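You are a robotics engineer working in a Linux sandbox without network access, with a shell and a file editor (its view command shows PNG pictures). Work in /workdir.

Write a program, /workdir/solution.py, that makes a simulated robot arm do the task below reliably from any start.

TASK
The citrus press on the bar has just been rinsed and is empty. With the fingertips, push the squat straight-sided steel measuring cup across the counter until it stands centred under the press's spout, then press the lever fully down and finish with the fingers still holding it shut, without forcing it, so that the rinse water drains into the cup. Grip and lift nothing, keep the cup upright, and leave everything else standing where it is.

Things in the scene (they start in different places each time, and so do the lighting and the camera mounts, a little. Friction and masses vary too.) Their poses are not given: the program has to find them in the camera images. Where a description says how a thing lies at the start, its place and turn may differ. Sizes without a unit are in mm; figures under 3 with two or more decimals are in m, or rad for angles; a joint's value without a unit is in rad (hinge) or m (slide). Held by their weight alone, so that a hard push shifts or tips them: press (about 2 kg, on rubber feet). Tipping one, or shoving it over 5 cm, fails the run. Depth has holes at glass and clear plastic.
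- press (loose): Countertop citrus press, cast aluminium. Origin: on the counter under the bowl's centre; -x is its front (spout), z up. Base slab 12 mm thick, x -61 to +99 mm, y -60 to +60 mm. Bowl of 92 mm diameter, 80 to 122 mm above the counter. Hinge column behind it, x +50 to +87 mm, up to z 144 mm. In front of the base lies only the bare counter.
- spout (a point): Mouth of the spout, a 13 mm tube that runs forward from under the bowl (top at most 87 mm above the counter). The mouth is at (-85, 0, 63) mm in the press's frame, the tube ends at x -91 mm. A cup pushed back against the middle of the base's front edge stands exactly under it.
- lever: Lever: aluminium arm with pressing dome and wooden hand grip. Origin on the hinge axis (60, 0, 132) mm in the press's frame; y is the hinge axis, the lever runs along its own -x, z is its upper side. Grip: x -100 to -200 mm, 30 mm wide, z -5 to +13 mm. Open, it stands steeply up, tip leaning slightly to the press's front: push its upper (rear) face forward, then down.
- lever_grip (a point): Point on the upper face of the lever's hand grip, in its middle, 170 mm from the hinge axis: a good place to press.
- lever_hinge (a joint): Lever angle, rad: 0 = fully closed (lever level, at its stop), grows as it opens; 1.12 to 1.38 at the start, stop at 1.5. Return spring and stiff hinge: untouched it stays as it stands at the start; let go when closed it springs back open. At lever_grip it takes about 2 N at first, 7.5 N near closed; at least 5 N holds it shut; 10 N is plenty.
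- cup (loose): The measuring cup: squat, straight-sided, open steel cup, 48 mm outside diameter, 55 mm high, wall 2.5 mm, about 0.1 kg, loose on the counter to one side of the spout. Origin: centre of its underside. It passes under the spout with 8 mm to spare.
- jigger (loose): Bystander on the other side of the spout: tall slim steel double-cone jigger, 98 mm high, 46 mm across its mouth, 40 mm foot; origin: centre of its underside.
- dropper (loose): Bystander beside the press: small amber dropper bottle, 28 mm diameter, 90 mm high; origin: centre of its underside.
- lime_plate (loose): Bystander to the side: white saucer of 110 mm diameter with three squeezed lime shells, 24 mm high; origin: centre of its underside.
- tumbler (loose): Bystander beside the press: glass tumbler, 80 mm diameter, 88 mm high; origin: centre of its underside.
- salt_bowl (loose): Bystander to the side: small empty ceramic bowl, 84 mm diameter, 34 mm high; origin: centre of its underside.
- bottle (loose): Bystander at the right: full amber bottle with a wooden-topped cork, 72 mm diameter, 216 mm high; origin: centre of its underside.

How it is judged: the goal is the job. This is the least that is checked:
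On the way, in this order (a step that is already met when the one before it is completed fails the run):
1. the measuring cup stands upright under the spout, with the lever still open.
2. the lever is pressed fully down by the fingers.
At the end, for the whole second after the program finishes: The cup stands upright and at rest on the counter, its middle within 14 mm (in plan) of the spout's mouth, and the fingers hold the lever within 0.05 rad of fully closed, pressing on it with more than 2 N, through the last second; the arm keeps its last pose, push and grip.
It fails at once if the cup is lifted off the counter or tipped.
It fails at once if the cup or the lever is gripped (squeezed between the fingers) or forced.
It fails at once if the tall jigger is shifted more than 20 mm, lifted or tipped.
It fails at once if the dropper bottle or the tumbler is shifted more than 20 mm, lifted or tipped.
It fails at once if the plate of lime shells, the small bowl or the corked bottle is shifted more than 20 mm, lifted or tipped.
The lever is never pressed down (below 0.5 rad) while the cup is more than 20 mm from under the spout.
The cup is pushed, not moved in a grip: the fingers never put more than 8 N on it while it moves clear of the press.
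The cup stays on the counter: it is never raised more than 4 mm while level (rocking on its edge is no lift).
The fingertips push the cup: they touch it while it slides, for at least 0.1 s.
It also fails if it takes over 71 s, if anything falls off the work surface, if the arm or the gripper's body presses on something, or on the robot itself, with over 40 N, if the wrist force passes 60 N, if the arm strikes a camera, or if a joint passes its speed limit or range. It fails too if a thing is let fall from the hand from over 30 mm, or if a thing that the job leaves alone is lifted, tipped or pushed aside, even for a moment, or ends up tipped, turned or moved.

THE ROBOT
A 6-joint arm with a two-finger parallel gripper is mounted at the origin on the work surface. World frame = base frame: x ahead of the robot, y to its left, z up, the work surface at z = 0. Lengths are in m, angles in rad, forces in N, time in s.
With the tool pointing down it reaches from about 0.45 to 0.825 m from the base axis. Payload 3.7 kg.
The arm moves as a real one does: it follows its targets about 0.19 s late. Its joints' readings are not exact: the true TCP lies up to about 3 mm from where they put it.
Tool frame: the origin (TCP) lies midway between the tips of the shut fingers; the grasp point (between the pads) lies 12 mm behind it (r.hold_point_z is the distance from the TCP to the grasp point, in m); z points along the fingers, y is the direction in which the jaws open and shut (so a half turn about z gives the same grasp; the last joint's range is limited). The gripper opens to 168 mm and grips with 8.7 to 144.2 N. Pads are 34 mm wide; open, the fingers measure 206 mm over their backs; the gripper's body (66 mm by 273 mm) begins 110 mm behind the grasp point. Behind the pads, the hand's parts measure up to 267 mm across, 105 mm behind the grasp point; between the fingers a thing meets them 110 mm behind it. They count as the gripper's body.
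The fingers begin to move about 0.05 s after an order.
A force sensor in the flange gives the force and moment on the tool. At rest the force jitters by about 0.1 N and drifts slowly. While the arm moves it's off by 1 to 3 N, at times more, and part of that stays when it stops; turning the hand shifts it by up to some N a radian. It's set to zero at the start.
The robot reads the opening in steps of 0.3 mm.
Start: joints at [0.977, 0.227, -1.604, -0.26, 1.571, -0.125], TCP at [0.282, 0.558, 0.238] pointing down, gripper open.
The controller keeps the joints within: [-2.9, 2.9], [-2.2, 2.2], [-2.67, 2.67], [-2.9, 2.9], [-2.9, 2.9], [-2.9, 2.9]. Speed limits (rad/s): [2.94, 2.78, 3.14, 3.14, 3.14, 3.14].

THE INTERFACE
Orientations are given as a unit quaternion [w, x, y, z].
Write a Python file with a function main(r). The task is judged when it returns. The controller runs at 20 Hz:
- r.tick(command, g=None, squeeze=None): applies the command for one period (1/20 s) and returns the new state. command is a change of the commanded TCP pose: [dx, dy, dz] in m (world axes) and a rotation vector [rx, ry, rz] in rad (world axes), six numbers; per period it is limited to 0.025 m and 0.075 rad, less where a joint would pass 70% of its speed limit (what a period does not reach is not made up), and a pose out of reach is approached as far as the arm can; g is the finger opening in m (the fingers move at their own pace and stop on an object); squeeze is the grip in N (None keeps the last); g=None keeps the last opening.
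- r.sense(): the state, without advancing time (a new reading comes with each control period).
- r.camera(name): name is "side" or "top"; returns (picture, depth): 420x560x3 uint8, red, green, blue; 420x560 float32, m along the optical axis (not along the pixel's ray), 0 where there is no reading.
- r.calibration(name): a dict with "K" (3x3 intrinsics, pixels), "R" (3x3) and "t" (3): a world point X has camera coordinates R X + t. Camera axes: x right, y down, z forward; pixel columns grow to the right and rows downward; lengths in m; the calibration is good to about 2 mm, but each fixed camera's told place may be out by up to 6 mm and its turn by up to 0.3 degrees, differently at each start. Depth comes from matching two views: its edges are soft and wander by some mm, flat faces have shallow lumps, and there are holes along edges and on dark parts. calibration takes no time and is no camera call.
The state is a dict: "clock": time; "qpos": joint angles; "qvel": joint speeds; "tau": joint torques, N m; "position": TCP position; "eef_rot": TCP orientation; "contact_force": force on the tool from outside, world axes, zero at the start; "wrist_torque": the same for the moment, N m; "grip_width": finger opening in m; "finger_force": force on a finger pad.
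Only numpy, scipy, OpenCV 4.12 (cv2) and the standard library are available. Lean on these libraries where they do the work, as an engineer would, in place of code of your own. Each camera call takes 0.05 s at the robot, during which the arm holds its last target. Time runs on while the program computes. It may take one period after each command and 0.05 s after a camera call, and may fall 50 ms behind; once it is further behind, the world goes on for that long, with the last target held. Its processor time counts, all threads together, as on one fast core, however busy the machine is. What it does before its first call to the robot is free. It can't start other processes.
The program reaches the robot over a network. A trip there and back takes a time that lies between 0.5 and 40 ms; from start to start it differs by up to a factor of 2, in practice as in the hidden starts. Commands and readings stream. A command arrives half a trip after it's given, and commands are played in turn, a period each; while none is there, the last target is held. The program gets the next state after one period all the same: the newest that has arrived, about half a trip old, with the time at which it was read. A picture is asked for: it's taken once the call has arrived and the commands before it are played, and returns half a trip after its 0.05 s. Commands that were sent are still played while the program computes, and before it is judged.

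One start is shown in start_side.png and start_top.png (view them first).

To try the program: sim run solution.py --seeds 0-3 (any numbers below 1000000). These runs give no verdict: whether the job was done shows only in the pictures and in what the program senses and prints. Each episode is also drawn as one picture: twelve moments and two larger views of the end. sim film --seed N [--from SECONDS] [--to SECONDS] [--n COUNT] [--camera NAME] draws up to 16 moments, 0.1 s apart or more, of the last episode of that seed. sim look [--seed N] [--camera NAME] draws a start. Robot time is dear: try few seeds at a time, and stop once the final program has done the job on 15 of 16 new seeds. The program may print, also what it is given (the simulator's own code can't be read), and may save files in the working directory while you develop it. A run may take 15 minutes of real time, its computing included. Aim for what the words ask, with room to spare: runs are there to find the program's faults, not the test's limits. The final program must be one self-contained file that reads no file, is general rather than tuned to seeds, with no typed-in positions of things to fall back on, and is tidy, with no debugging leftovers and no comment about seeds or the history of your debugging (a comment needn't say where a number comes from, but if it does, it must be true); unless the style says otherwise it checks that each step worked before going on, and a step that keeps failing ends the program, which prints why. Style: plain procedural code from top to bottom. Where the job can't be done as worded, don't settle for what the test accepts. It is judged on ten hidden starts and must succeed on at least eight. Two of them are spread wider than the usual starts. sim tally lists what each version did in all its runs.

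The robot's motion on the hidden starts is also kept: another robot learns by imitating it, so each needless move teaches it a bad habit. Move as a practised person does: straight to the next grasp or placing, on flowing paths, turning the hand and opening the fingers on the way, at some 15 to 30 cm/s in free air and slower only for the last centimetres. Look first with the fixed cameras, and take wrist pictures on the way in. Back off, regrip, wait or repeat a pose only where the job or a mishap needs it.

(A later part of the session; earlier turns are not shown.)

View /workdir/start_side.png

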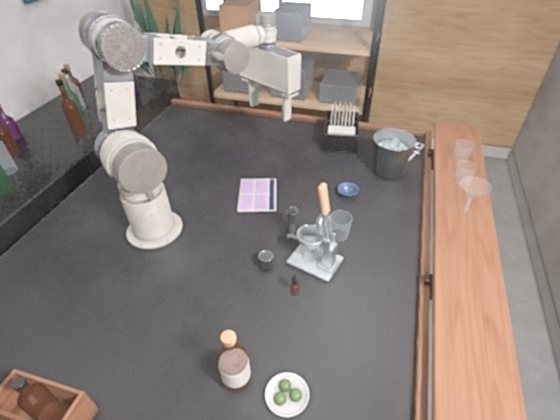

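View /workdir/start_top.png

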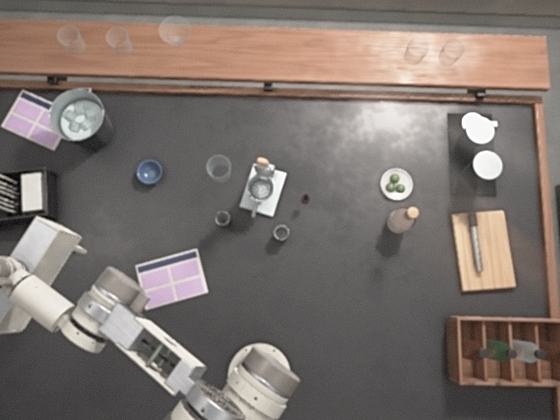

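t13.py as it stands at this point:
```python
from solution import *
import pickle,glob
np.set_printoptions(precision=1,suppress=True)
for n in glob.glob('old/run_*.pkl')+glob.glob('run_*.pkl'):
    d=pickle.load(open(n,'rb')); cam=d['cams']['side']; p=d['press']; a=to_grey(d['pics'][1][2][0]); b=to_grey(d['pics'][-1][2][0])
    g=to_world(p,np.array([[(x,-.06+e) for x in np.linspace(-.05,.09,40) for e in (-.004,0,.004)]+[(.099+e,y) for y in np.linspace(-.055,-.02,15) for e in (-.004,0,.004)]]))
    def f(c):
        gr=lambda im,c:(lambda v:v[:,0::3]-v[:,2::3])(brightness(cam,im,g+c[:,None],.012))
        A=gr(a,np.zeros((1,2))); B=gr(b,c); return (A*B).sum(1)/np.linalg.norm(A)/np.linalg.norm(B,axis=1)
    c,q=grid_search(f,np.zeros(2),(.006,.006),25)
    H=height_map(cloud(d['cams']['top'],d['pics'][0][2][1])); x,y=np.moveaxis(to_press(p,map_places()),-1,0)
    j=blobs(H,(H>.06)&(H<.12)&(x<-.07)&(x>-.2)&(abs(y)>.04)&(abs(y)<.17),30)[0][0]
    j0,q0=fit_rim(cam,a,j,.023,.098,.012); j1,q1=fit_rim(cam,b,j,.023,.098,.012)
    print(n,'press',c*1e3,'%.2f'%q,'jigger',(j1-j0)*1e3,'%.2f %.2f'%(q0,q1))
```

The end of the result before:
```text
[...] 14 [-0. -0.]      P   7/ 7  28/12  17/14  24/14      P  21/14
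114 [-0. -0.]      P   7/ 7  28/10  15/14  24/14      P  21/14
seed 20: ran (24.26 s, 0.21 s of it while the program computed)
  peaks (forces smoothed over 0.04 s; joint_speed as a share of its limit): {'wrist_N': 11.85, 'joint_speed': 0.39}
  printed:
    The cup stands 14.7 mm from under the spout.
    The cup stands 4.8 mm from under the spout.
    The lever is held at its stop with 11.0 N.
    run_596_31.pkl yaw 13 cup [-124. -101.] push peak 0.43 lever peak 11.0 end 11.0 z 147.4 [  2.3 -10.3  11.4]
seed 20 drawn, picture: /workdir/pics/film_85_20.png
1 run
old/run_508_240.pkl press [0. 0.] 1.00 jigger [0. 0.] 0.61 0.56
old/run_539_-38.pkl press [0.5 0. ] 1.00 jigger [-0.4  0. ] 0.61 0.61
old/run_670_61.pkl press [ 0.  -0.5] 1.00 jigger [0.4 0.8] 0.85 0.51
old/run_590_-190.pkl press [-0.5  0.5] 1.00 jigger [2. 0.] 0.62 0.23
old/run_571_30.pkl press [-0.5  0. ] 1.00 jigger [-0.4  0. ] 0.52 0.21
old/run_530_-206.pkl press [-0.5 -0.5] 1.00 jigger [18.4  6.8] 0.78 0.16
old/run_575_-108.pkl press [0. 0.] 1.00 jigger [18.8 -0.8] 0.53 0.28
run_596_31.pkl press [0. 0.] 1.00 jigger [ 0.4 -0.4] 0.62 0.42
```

```bash
cd /workdir; sed -i "s/b=to_grey(d\['pics'\]\[-1\]/b=to_grey(d['pics'][2]/" t13.py; python3 t13.py; sim run solution.py --seeds 200-207
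```

```text
old/run_508_240.pkl press [-1.  -0.5] 0.99 jigger [0. 0.] 0.61 0.62
old/run_539_-38.pkl press [1. 0.] 0.96 jigger [-0.4  0. ] 0.61 0.59
old/run_670_61.pkl press [0. 0.] 1.00 jigger [-0.4  0. ] 0.85 0.86
old/run_590_-190.pkl press [-0.5  0.5] 1.00 jigger [ 0.  -0.4] 0.62 0.54
old/run_571_30.pkl press [-0.5  0. ] 1.00 jigger [0. 0.] 0.52 0.46
old/run_530_-206.pkl press [0. 0.] 1.00 jigger [0. 0.] 0.78 0.76
old/run_575_-108.pkl press [0. 0.] 1.00 jigger [0. 0.] 0.53 0.58
run_596_31.pkl press [0. 0.] 1.00 jigger [0. 0.] 0.62 0.57
seed 200: ran (15.15 s, 0.23 s of it while the program computed)
  peaks (forces smoothed over 0.04 s; joint_speed as a share of its limit): {'wrist_N': 12.1, 'joint_speed': 0.3}
  printed:
    The cup's rim is faint in the picture, but the fingers felt the cup all the way to the spout.
    The lever is held at its stop with 11.5 N.
seed 201: ran (17.02 s, 0.23 s of it while the program computed)
  peaks (forces smoothed over 0.04 s; joint_speed as a share of its limit): {'wrist_N': 13.22, 'joint_speed': 0.28}
  printed:
    The cup's rim is faint in the picture, but the fingers felt the cup all the way to the spout.
    The lever is held at its stop with 10.1 N.
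seed 202: ran (17.12 s, 0.23 s of it while the program computed)
  peaks (forces smoothed over 0.04 s; joint_speed as a share of its limit): {'wrist_N': 13.51, 'joint_speed': 0.31}
  printed:
    The cup stands 1.8 mm from under the spout.
    The lever is held at its stop with 9.9 N.
seed 203: ran (15.29 s, 0.23 s of it while the program computed)
  peaks (forces smoothed over 0.04 s; joint_speed as a share of its limit): {'wrist_N': 11.65, 'joint_speed': 0.35}
  printed:
    The cup stands 0.9 mm from under the spout.
    The lever is held at its stop with 11.1 N.
seed 204: ran (16.31 s, 0.23 s of it while the program computed)
  peaks (forces smoothed over 0.04 s; joint_speed as a share of its limit): {'wrist_N': 12.79, 'joint_speed': 0.3}
  printed:
    The cup's rim is faint in the picture, but the fingers felt the cup all the way to the spout.
    The lever is held at its stop with 9.7 N.
seed 205: ran (15.07 s, 0.21 s of it while the program computed)
  peaks (forces smoothed over 0.04 s; joint_speed as a share of its limit): {'wrist_N': 12.23, 'joint_speed': 0.28}
  printed:
    The cup's rim is faint in the picture, but the fingers felt the cup all the way to the spout.
    The lever is held at its stop with 11.4 N.
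seed 206: ran (15.77 s, 0.24 s of it while the program computed)
  peaks (forces smoothed over 0.04 s; joint_speed as a share of its limit): {'wrist_N': 13.06, 'joint_speed': 0.34}
  printed:
    The cup's rim is faint in the picture, but the fingers felt the cup all the way to the spout.
    The lever is held at its stop with 10.0 N.
seed 207: ran (15.17 s, 0.23 s of it while the program computed)
  peaks (forces smoothed over 0.04 s; joint_speed as a share of its limit): {'wrist_N': 12.39, 'joint_speed': 0.3}
  printed:
    The cup stands 3.4 mm from under the spout.
    The lever is held at its stop with 11.4 N.
seed 200 drawn, picture: /workdir/pics/film_93_200.png
seed 201 drawn, picture: /workdir/pics/film_93_201.png
seed 202 drawn, picture: /workdir/pics/film_93_202.png
seed 203 drawn, picture: /workdir/pics/film_93_203.png
seed 204 drawn, picture: /workdir/pics/film_93_204.png
seed 205 drawn, picture: /workdir/pics/film_93_205.png
seed 206 drawn, picture: /workdir/pics/film_93_206.png
seed 207 drawn, picture: /workdir/pics/film_93_207.png
8 run
```

```bash
cd /workdir; sim run solution.py --seeds 208-215 | grep -v drawn; python3 - <<'E'
import cv2,glob,numpy as np
T=[]
for s in range(200,216):
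    im=cv2.imread(sorted(glob.glob(f'pics/film_*_{s}.png'))[-1])[675:,600:]
    b,g,r=[im[...,k].astype(int) for k in range(3)]
    x=cv2.resize(im[165:345,205:385],None,fx=2.7,fy=2.7,interpolation=cv2.INTER_CUBIC); cv2.putText(x,str(s),(5,20),0,.7,(0,255,255),2); T.append(x)
cv2.imwrite('v.png',np.vstack([np.hstack(T[i:i+4]) for i in range(0,16,4)]))
T=[]
for s in range(200,216):
    im=cv2.imread(sorted(glob.glob(f'pics/film_*_{s}.png'))[-1])
    T.append(cv2.resize(np.hstack([im[70:225,90:230],im[520:675,990:1130]]),None,fx=1.7,fy=1.7,interpolation=cv2.INTER_CUBIC))
cv2.imwrite('v2.png',np.vstack([np.hstack(T[i:i+4]) for i in range(0,16,4)]))
E
```

View /workdir/v.png

View /workdir/v2.png

```text
seed 208: ran (17.1 s, 0.25 s of it while the program computed)
  peaks (forces smoothed over 0.04 s; joint_speed as a share of its limit): {'wrist_N': 13.53, 'joint_speed': 0.28}
  printed:
    The cup's rim is faint in the picture, but the fingers felt the cup all the way to the spout.
    The lever is held at its stop with 10.2 N.
seed 209: ran (15.84 s, 0.23 s of it while the program computed)
  peaks (forces smoothed over 0.04 s; joint_speed as a share of its limit): {'wrist_N': 11.06, 'joint_speed': 0.43}
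  printed:
    The cup's rim is faint in the picture, but the fingers felt the cup all the way to the spout.
    The lever is held at its stop with 10.6 N.
seed 210: ran (15.07 s, 0.24 s of it while the program computed)
  peaks (forces smoothed over 0.04 s; joint_speed as a share of its limit): {'wrist_N': 11.52, 'joint_speed': 0.31}
  printed:
    The cup's rim is faint in the picture, but the fingers felt the cup all the way to the spout.
    The lever is held at its stop with 10.9 N.
seed 211: ran (15.64 s, 0.24 s of it while the program computed)
  peaks (forces smoothed over 0.04 s; joint_speed as a share of its limit): {'wrist_N': 10.86, 'joint_speed': 0.39}
  printed:
    The cup stands 1.6 mm from under the spout.
    The lever is held at its stop with 10.3 N.
seed 212: ran (14.8 s, 0.25 s of it while the program computed)
  peaks (forces smoothed over 0.04 s; joint_speed as a share of its limit): {'wrist_N': 11.18, 'joint_speed': 0.34}
  printed:
    The cup stands 3.0 mm from under the spout.
    The lever is held at its stop with 10.7 N.
seed 213: ran (14.59 s, 0.24 s of it while the program computed)
  peaks (forces smoothed over 0.04 s; joint_speed as a share of its limit): {'wrist_N': 12.21, 'joint_speed': 0.3}
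  printed:
    The cup's rim is faint in the picture, but the fingers felt the cup all the way to the spout.
    The lever is held at its stop with 11.4 N.
seed 214: ran (14.81 s, 0.25 s of it while the program computed)
  peaks (forces smoothed over 0.04 s; joint_speed as a share of its limit): {'wrist_N': 11.31, 'joint_speed': 0.34}
  printed:
    The cup's rim is faint in the picture, but the fingers felt the cup all the way to the spout.
    The lever is held at its stop with 10.5 N.
seed 215: ran (15.12 s, 0.25 s of it while the program computed)
  peaks (forces smoothed over 0.04 s; joint_speed as a share of its limit): {'wrist_N': 10.9, 'joint_speed': 0.37}
  printed:
    The cup's rim is faint in the picture, but the fingers felt the cup all the way to the spout.
    The lever is held at its stop with 10.3 N.
8 run
```

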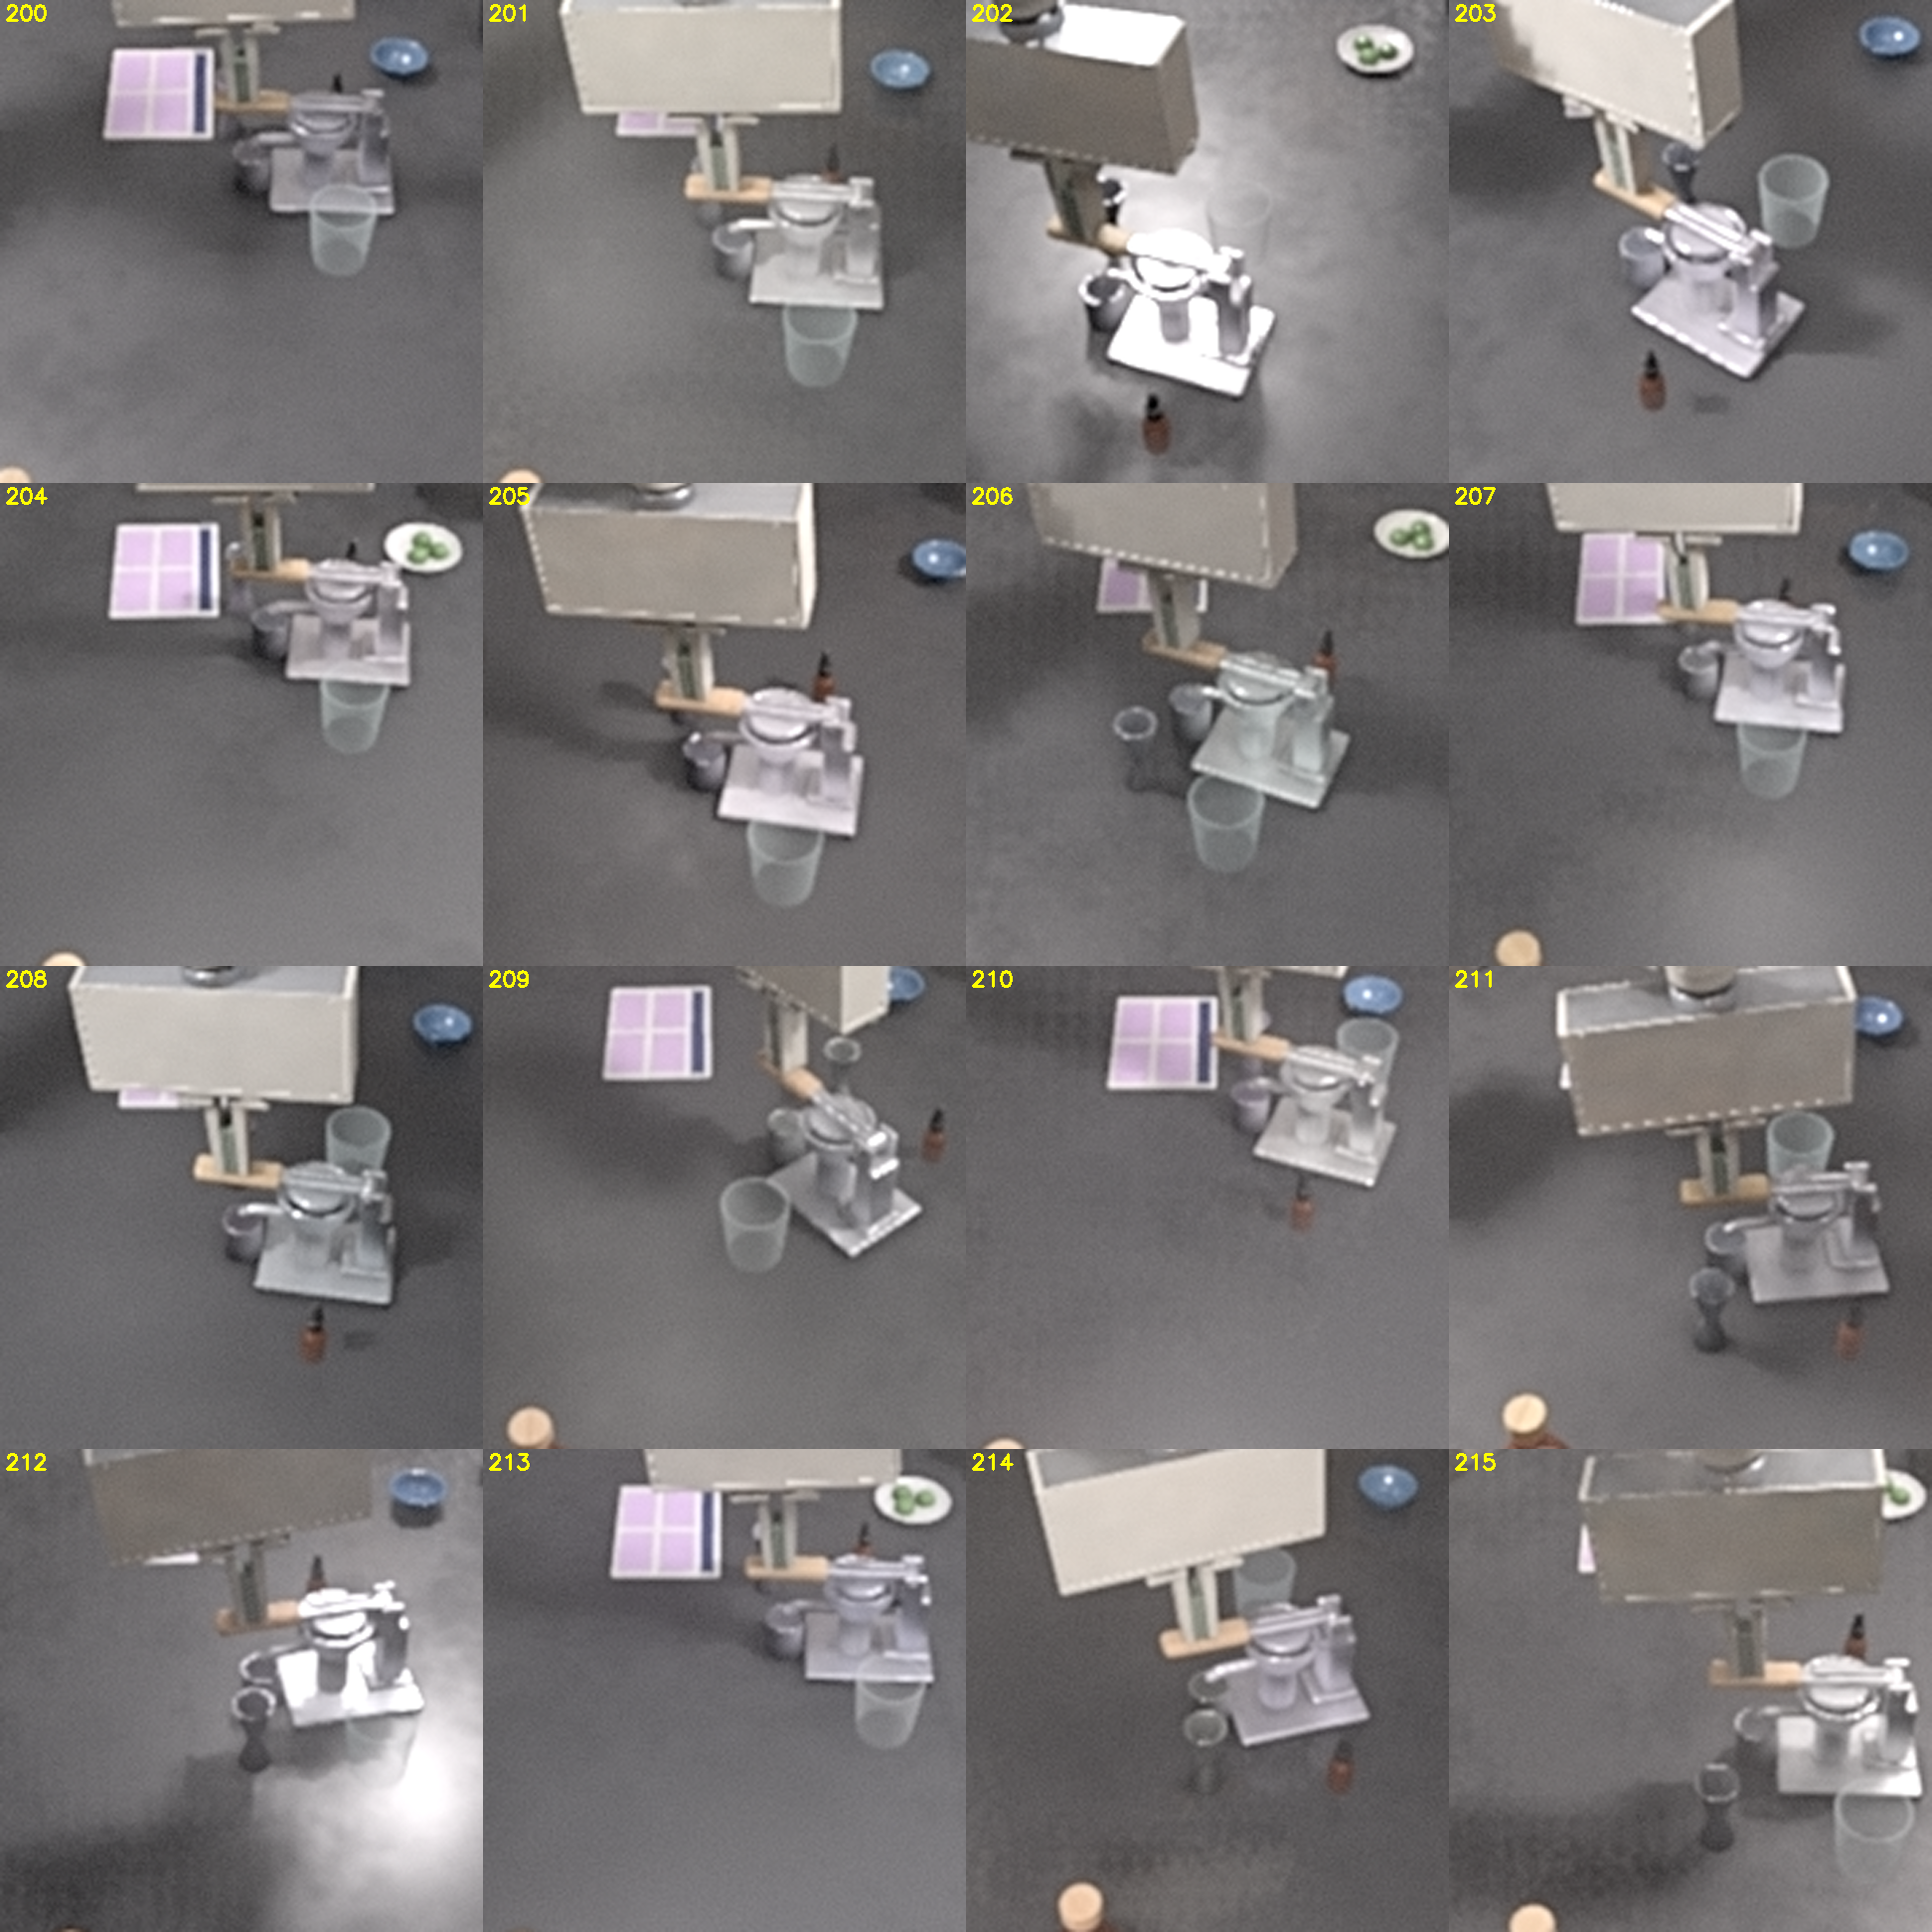

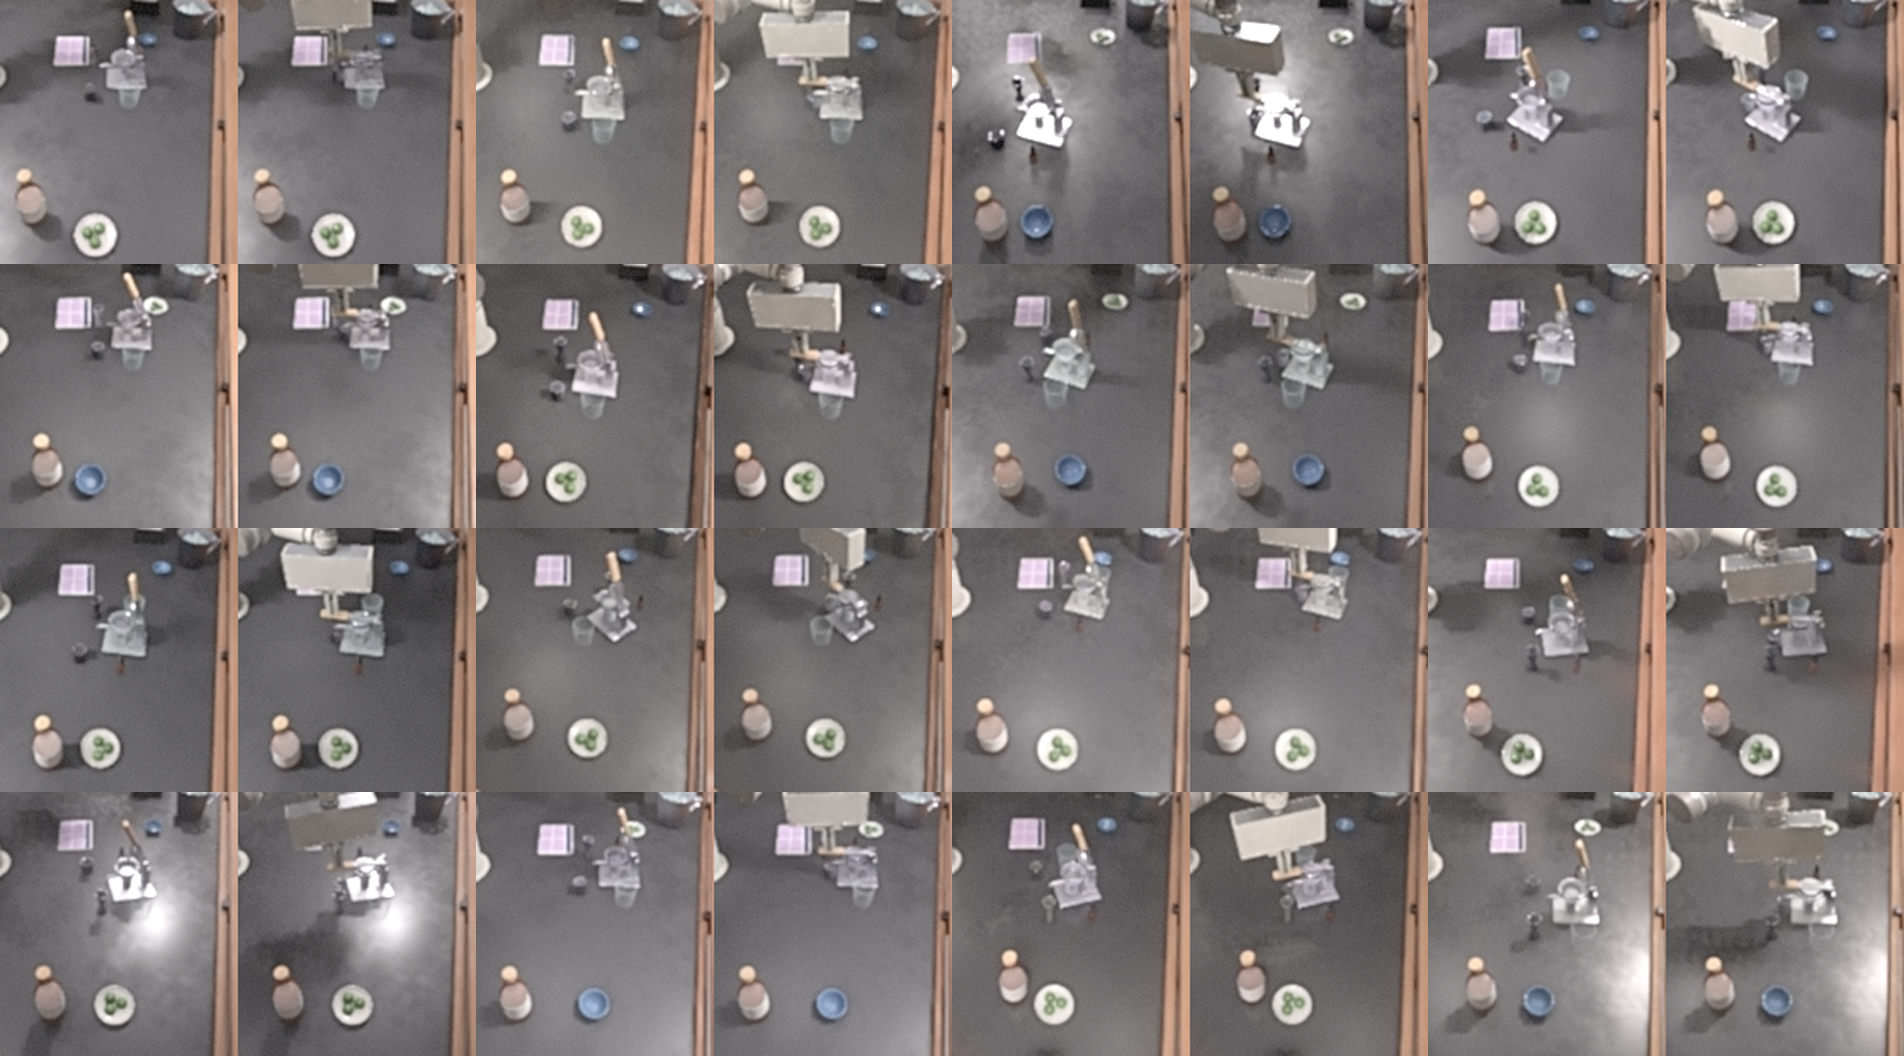

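```bash
cd /workdir; sim run solution.py --seeds 114; sim run solution.py --seeds 107; python3 - <<'E'
import cv2,glob,os,numpy as np
cv2.imwrite('v.png',np.hstack([cv2.imread(max(glob.glob(f'pics/film_*_{s}.png'),key=os.path.getmtime)) for s in (114,107)]))
E
sim tally | tail -25; awk 'length>120' solution.py; grep -n -i "seed\|pickle\|open(" solution.py
```

View /workdir/v.png

```text
seed 114: ran (17.72 s, 1.12 s of it while the program computed)
  peaks (forces smoothed over 0.04 s; joint_speed as a share of its limit): {'wrist_N': 12.11, 'joint_speed': 0.25}
  printed:
    The cup stands 1.2 mm from under the spout.
    The lever is held at its stop with 11.1 N.
seed 114 drawn, picture: /workdir/pics/film_102_114.png
1 run
seed 107: ran (14.45 s, 0.19 s of it while the program computed)
  peaks (forces smoothed over 0.04 s; joint_speed as a share of its limit): {'wrist_N': 11.09, 'joint_speed': 0.33}
  printed:
    The cup stands 4.6 mm from under the spout.
    The lever is held at its stop with 10.7 N.
seed 107 drawn, picture: /workdir/pics/film_103_107.png
1 run
versions 1-5: 25 runs
version 6, dev.py: 5 runs, on seeds 8,11-14; peak wrist force 13 N, highest fall 0 mm, largest shift of a thing to be left alone 0 mm
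version 7, dev.py: 5 runs, on seeds 11,20-23; peak wrist force 13 N, highest fall 0 mm, largest shift of a thing to be left alone 0 mm
version 8, cap.py: 40 runs, on seeds 100-139; peak wrist force 0 N, highest fall 0 mm, largest shift of a thing to be left alone 0 mm
version 9, dev.py: 2 runs, on seeds 114,120; peak wrist force 12 N, highest fall 0 mm, largest shift of a thing to be left alone 0 mm
version 10, dev.py: 2 runs, on seeds 21-22; peak wrist force 13 N, highest fall 0 mm, largest shift of a thing to be left alone 0 mm
version 11, dev.py: 1 runs, on seeds 20; peak wrist force 7 N, highest fall 0 mm, largest shift of a thing to be left alone 0 mm
version 12, dev.py: 1 runs, on seeds 2; peak wrist force 12 N, highest fall 0 mm, largest shift of a thing to be left alone 0 mm
version 13, dev.py: 1 runs, on seeds 22; peak wrist force 12 N, highest fall 0 mm, largest shift of a thing to be left alone 0 mm
version 14, dev.py: 1 runs, on seeds 20; peak wrist force 2 N, highest fall 0 mm, largest shift of a thing to be left alone 0 mm
version 15, dev.py: 1 runs, on seeds 20; peak wrist force 2 N, highest fall 0 mm, largest shift of a thing to be left alone 0 mm
version 16, dev.py: 1 runs, on seeds 20; peak wrist force 12 N, highest fall 0 mm, largest shift of a thing to be left alone 0 mm
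version 17, solution.py as it stands: 18 runs, on seeds 107,114,200-215; peak wrist force 14 N, highest fall 0 mm, largest shift of a thing to be left alone 0 mm
```

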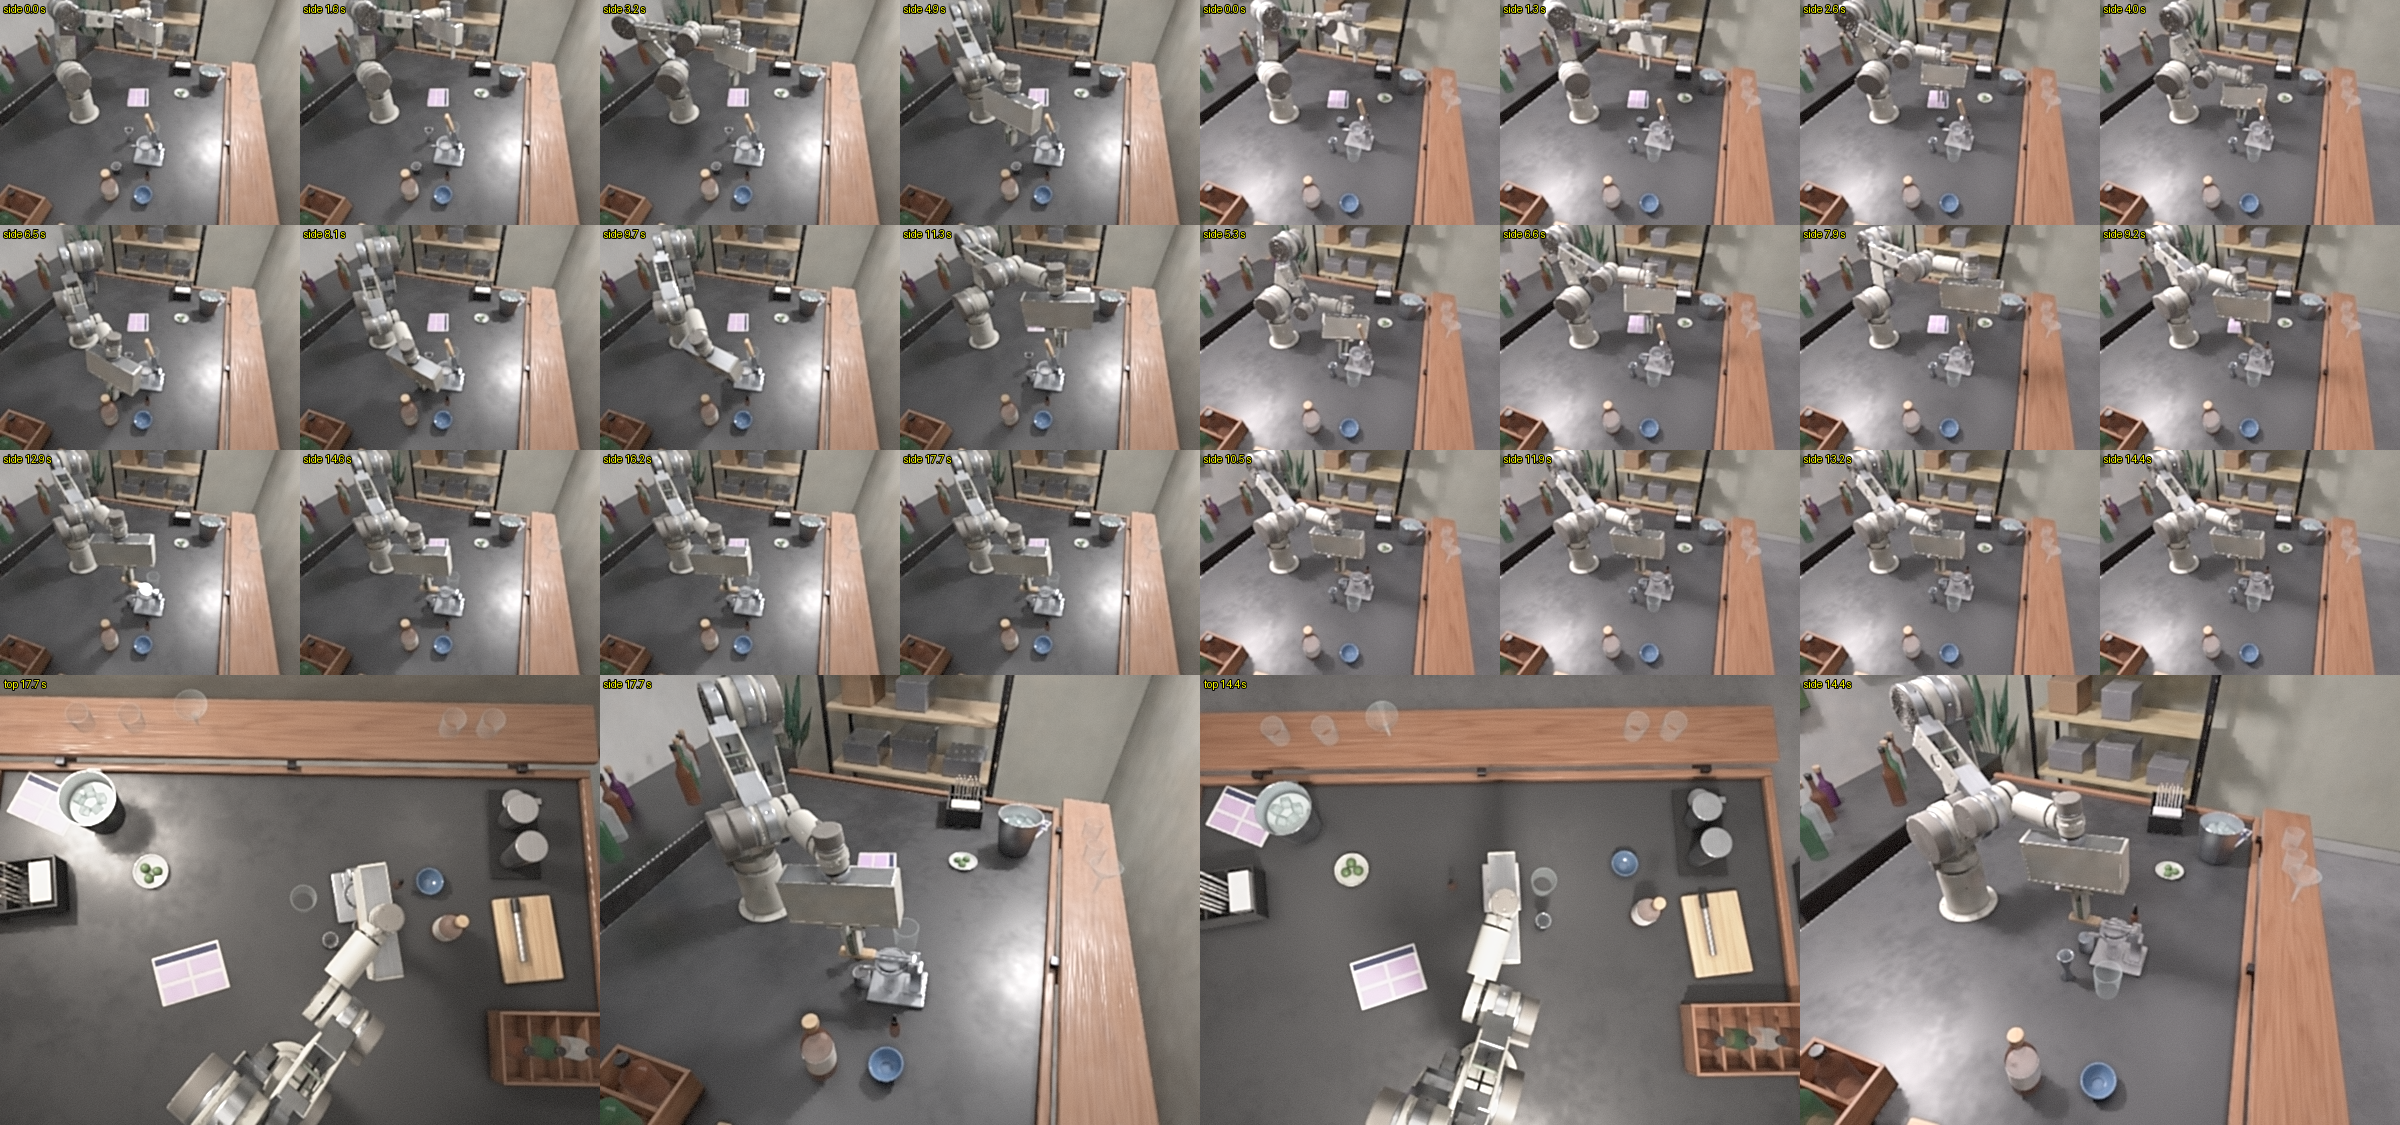

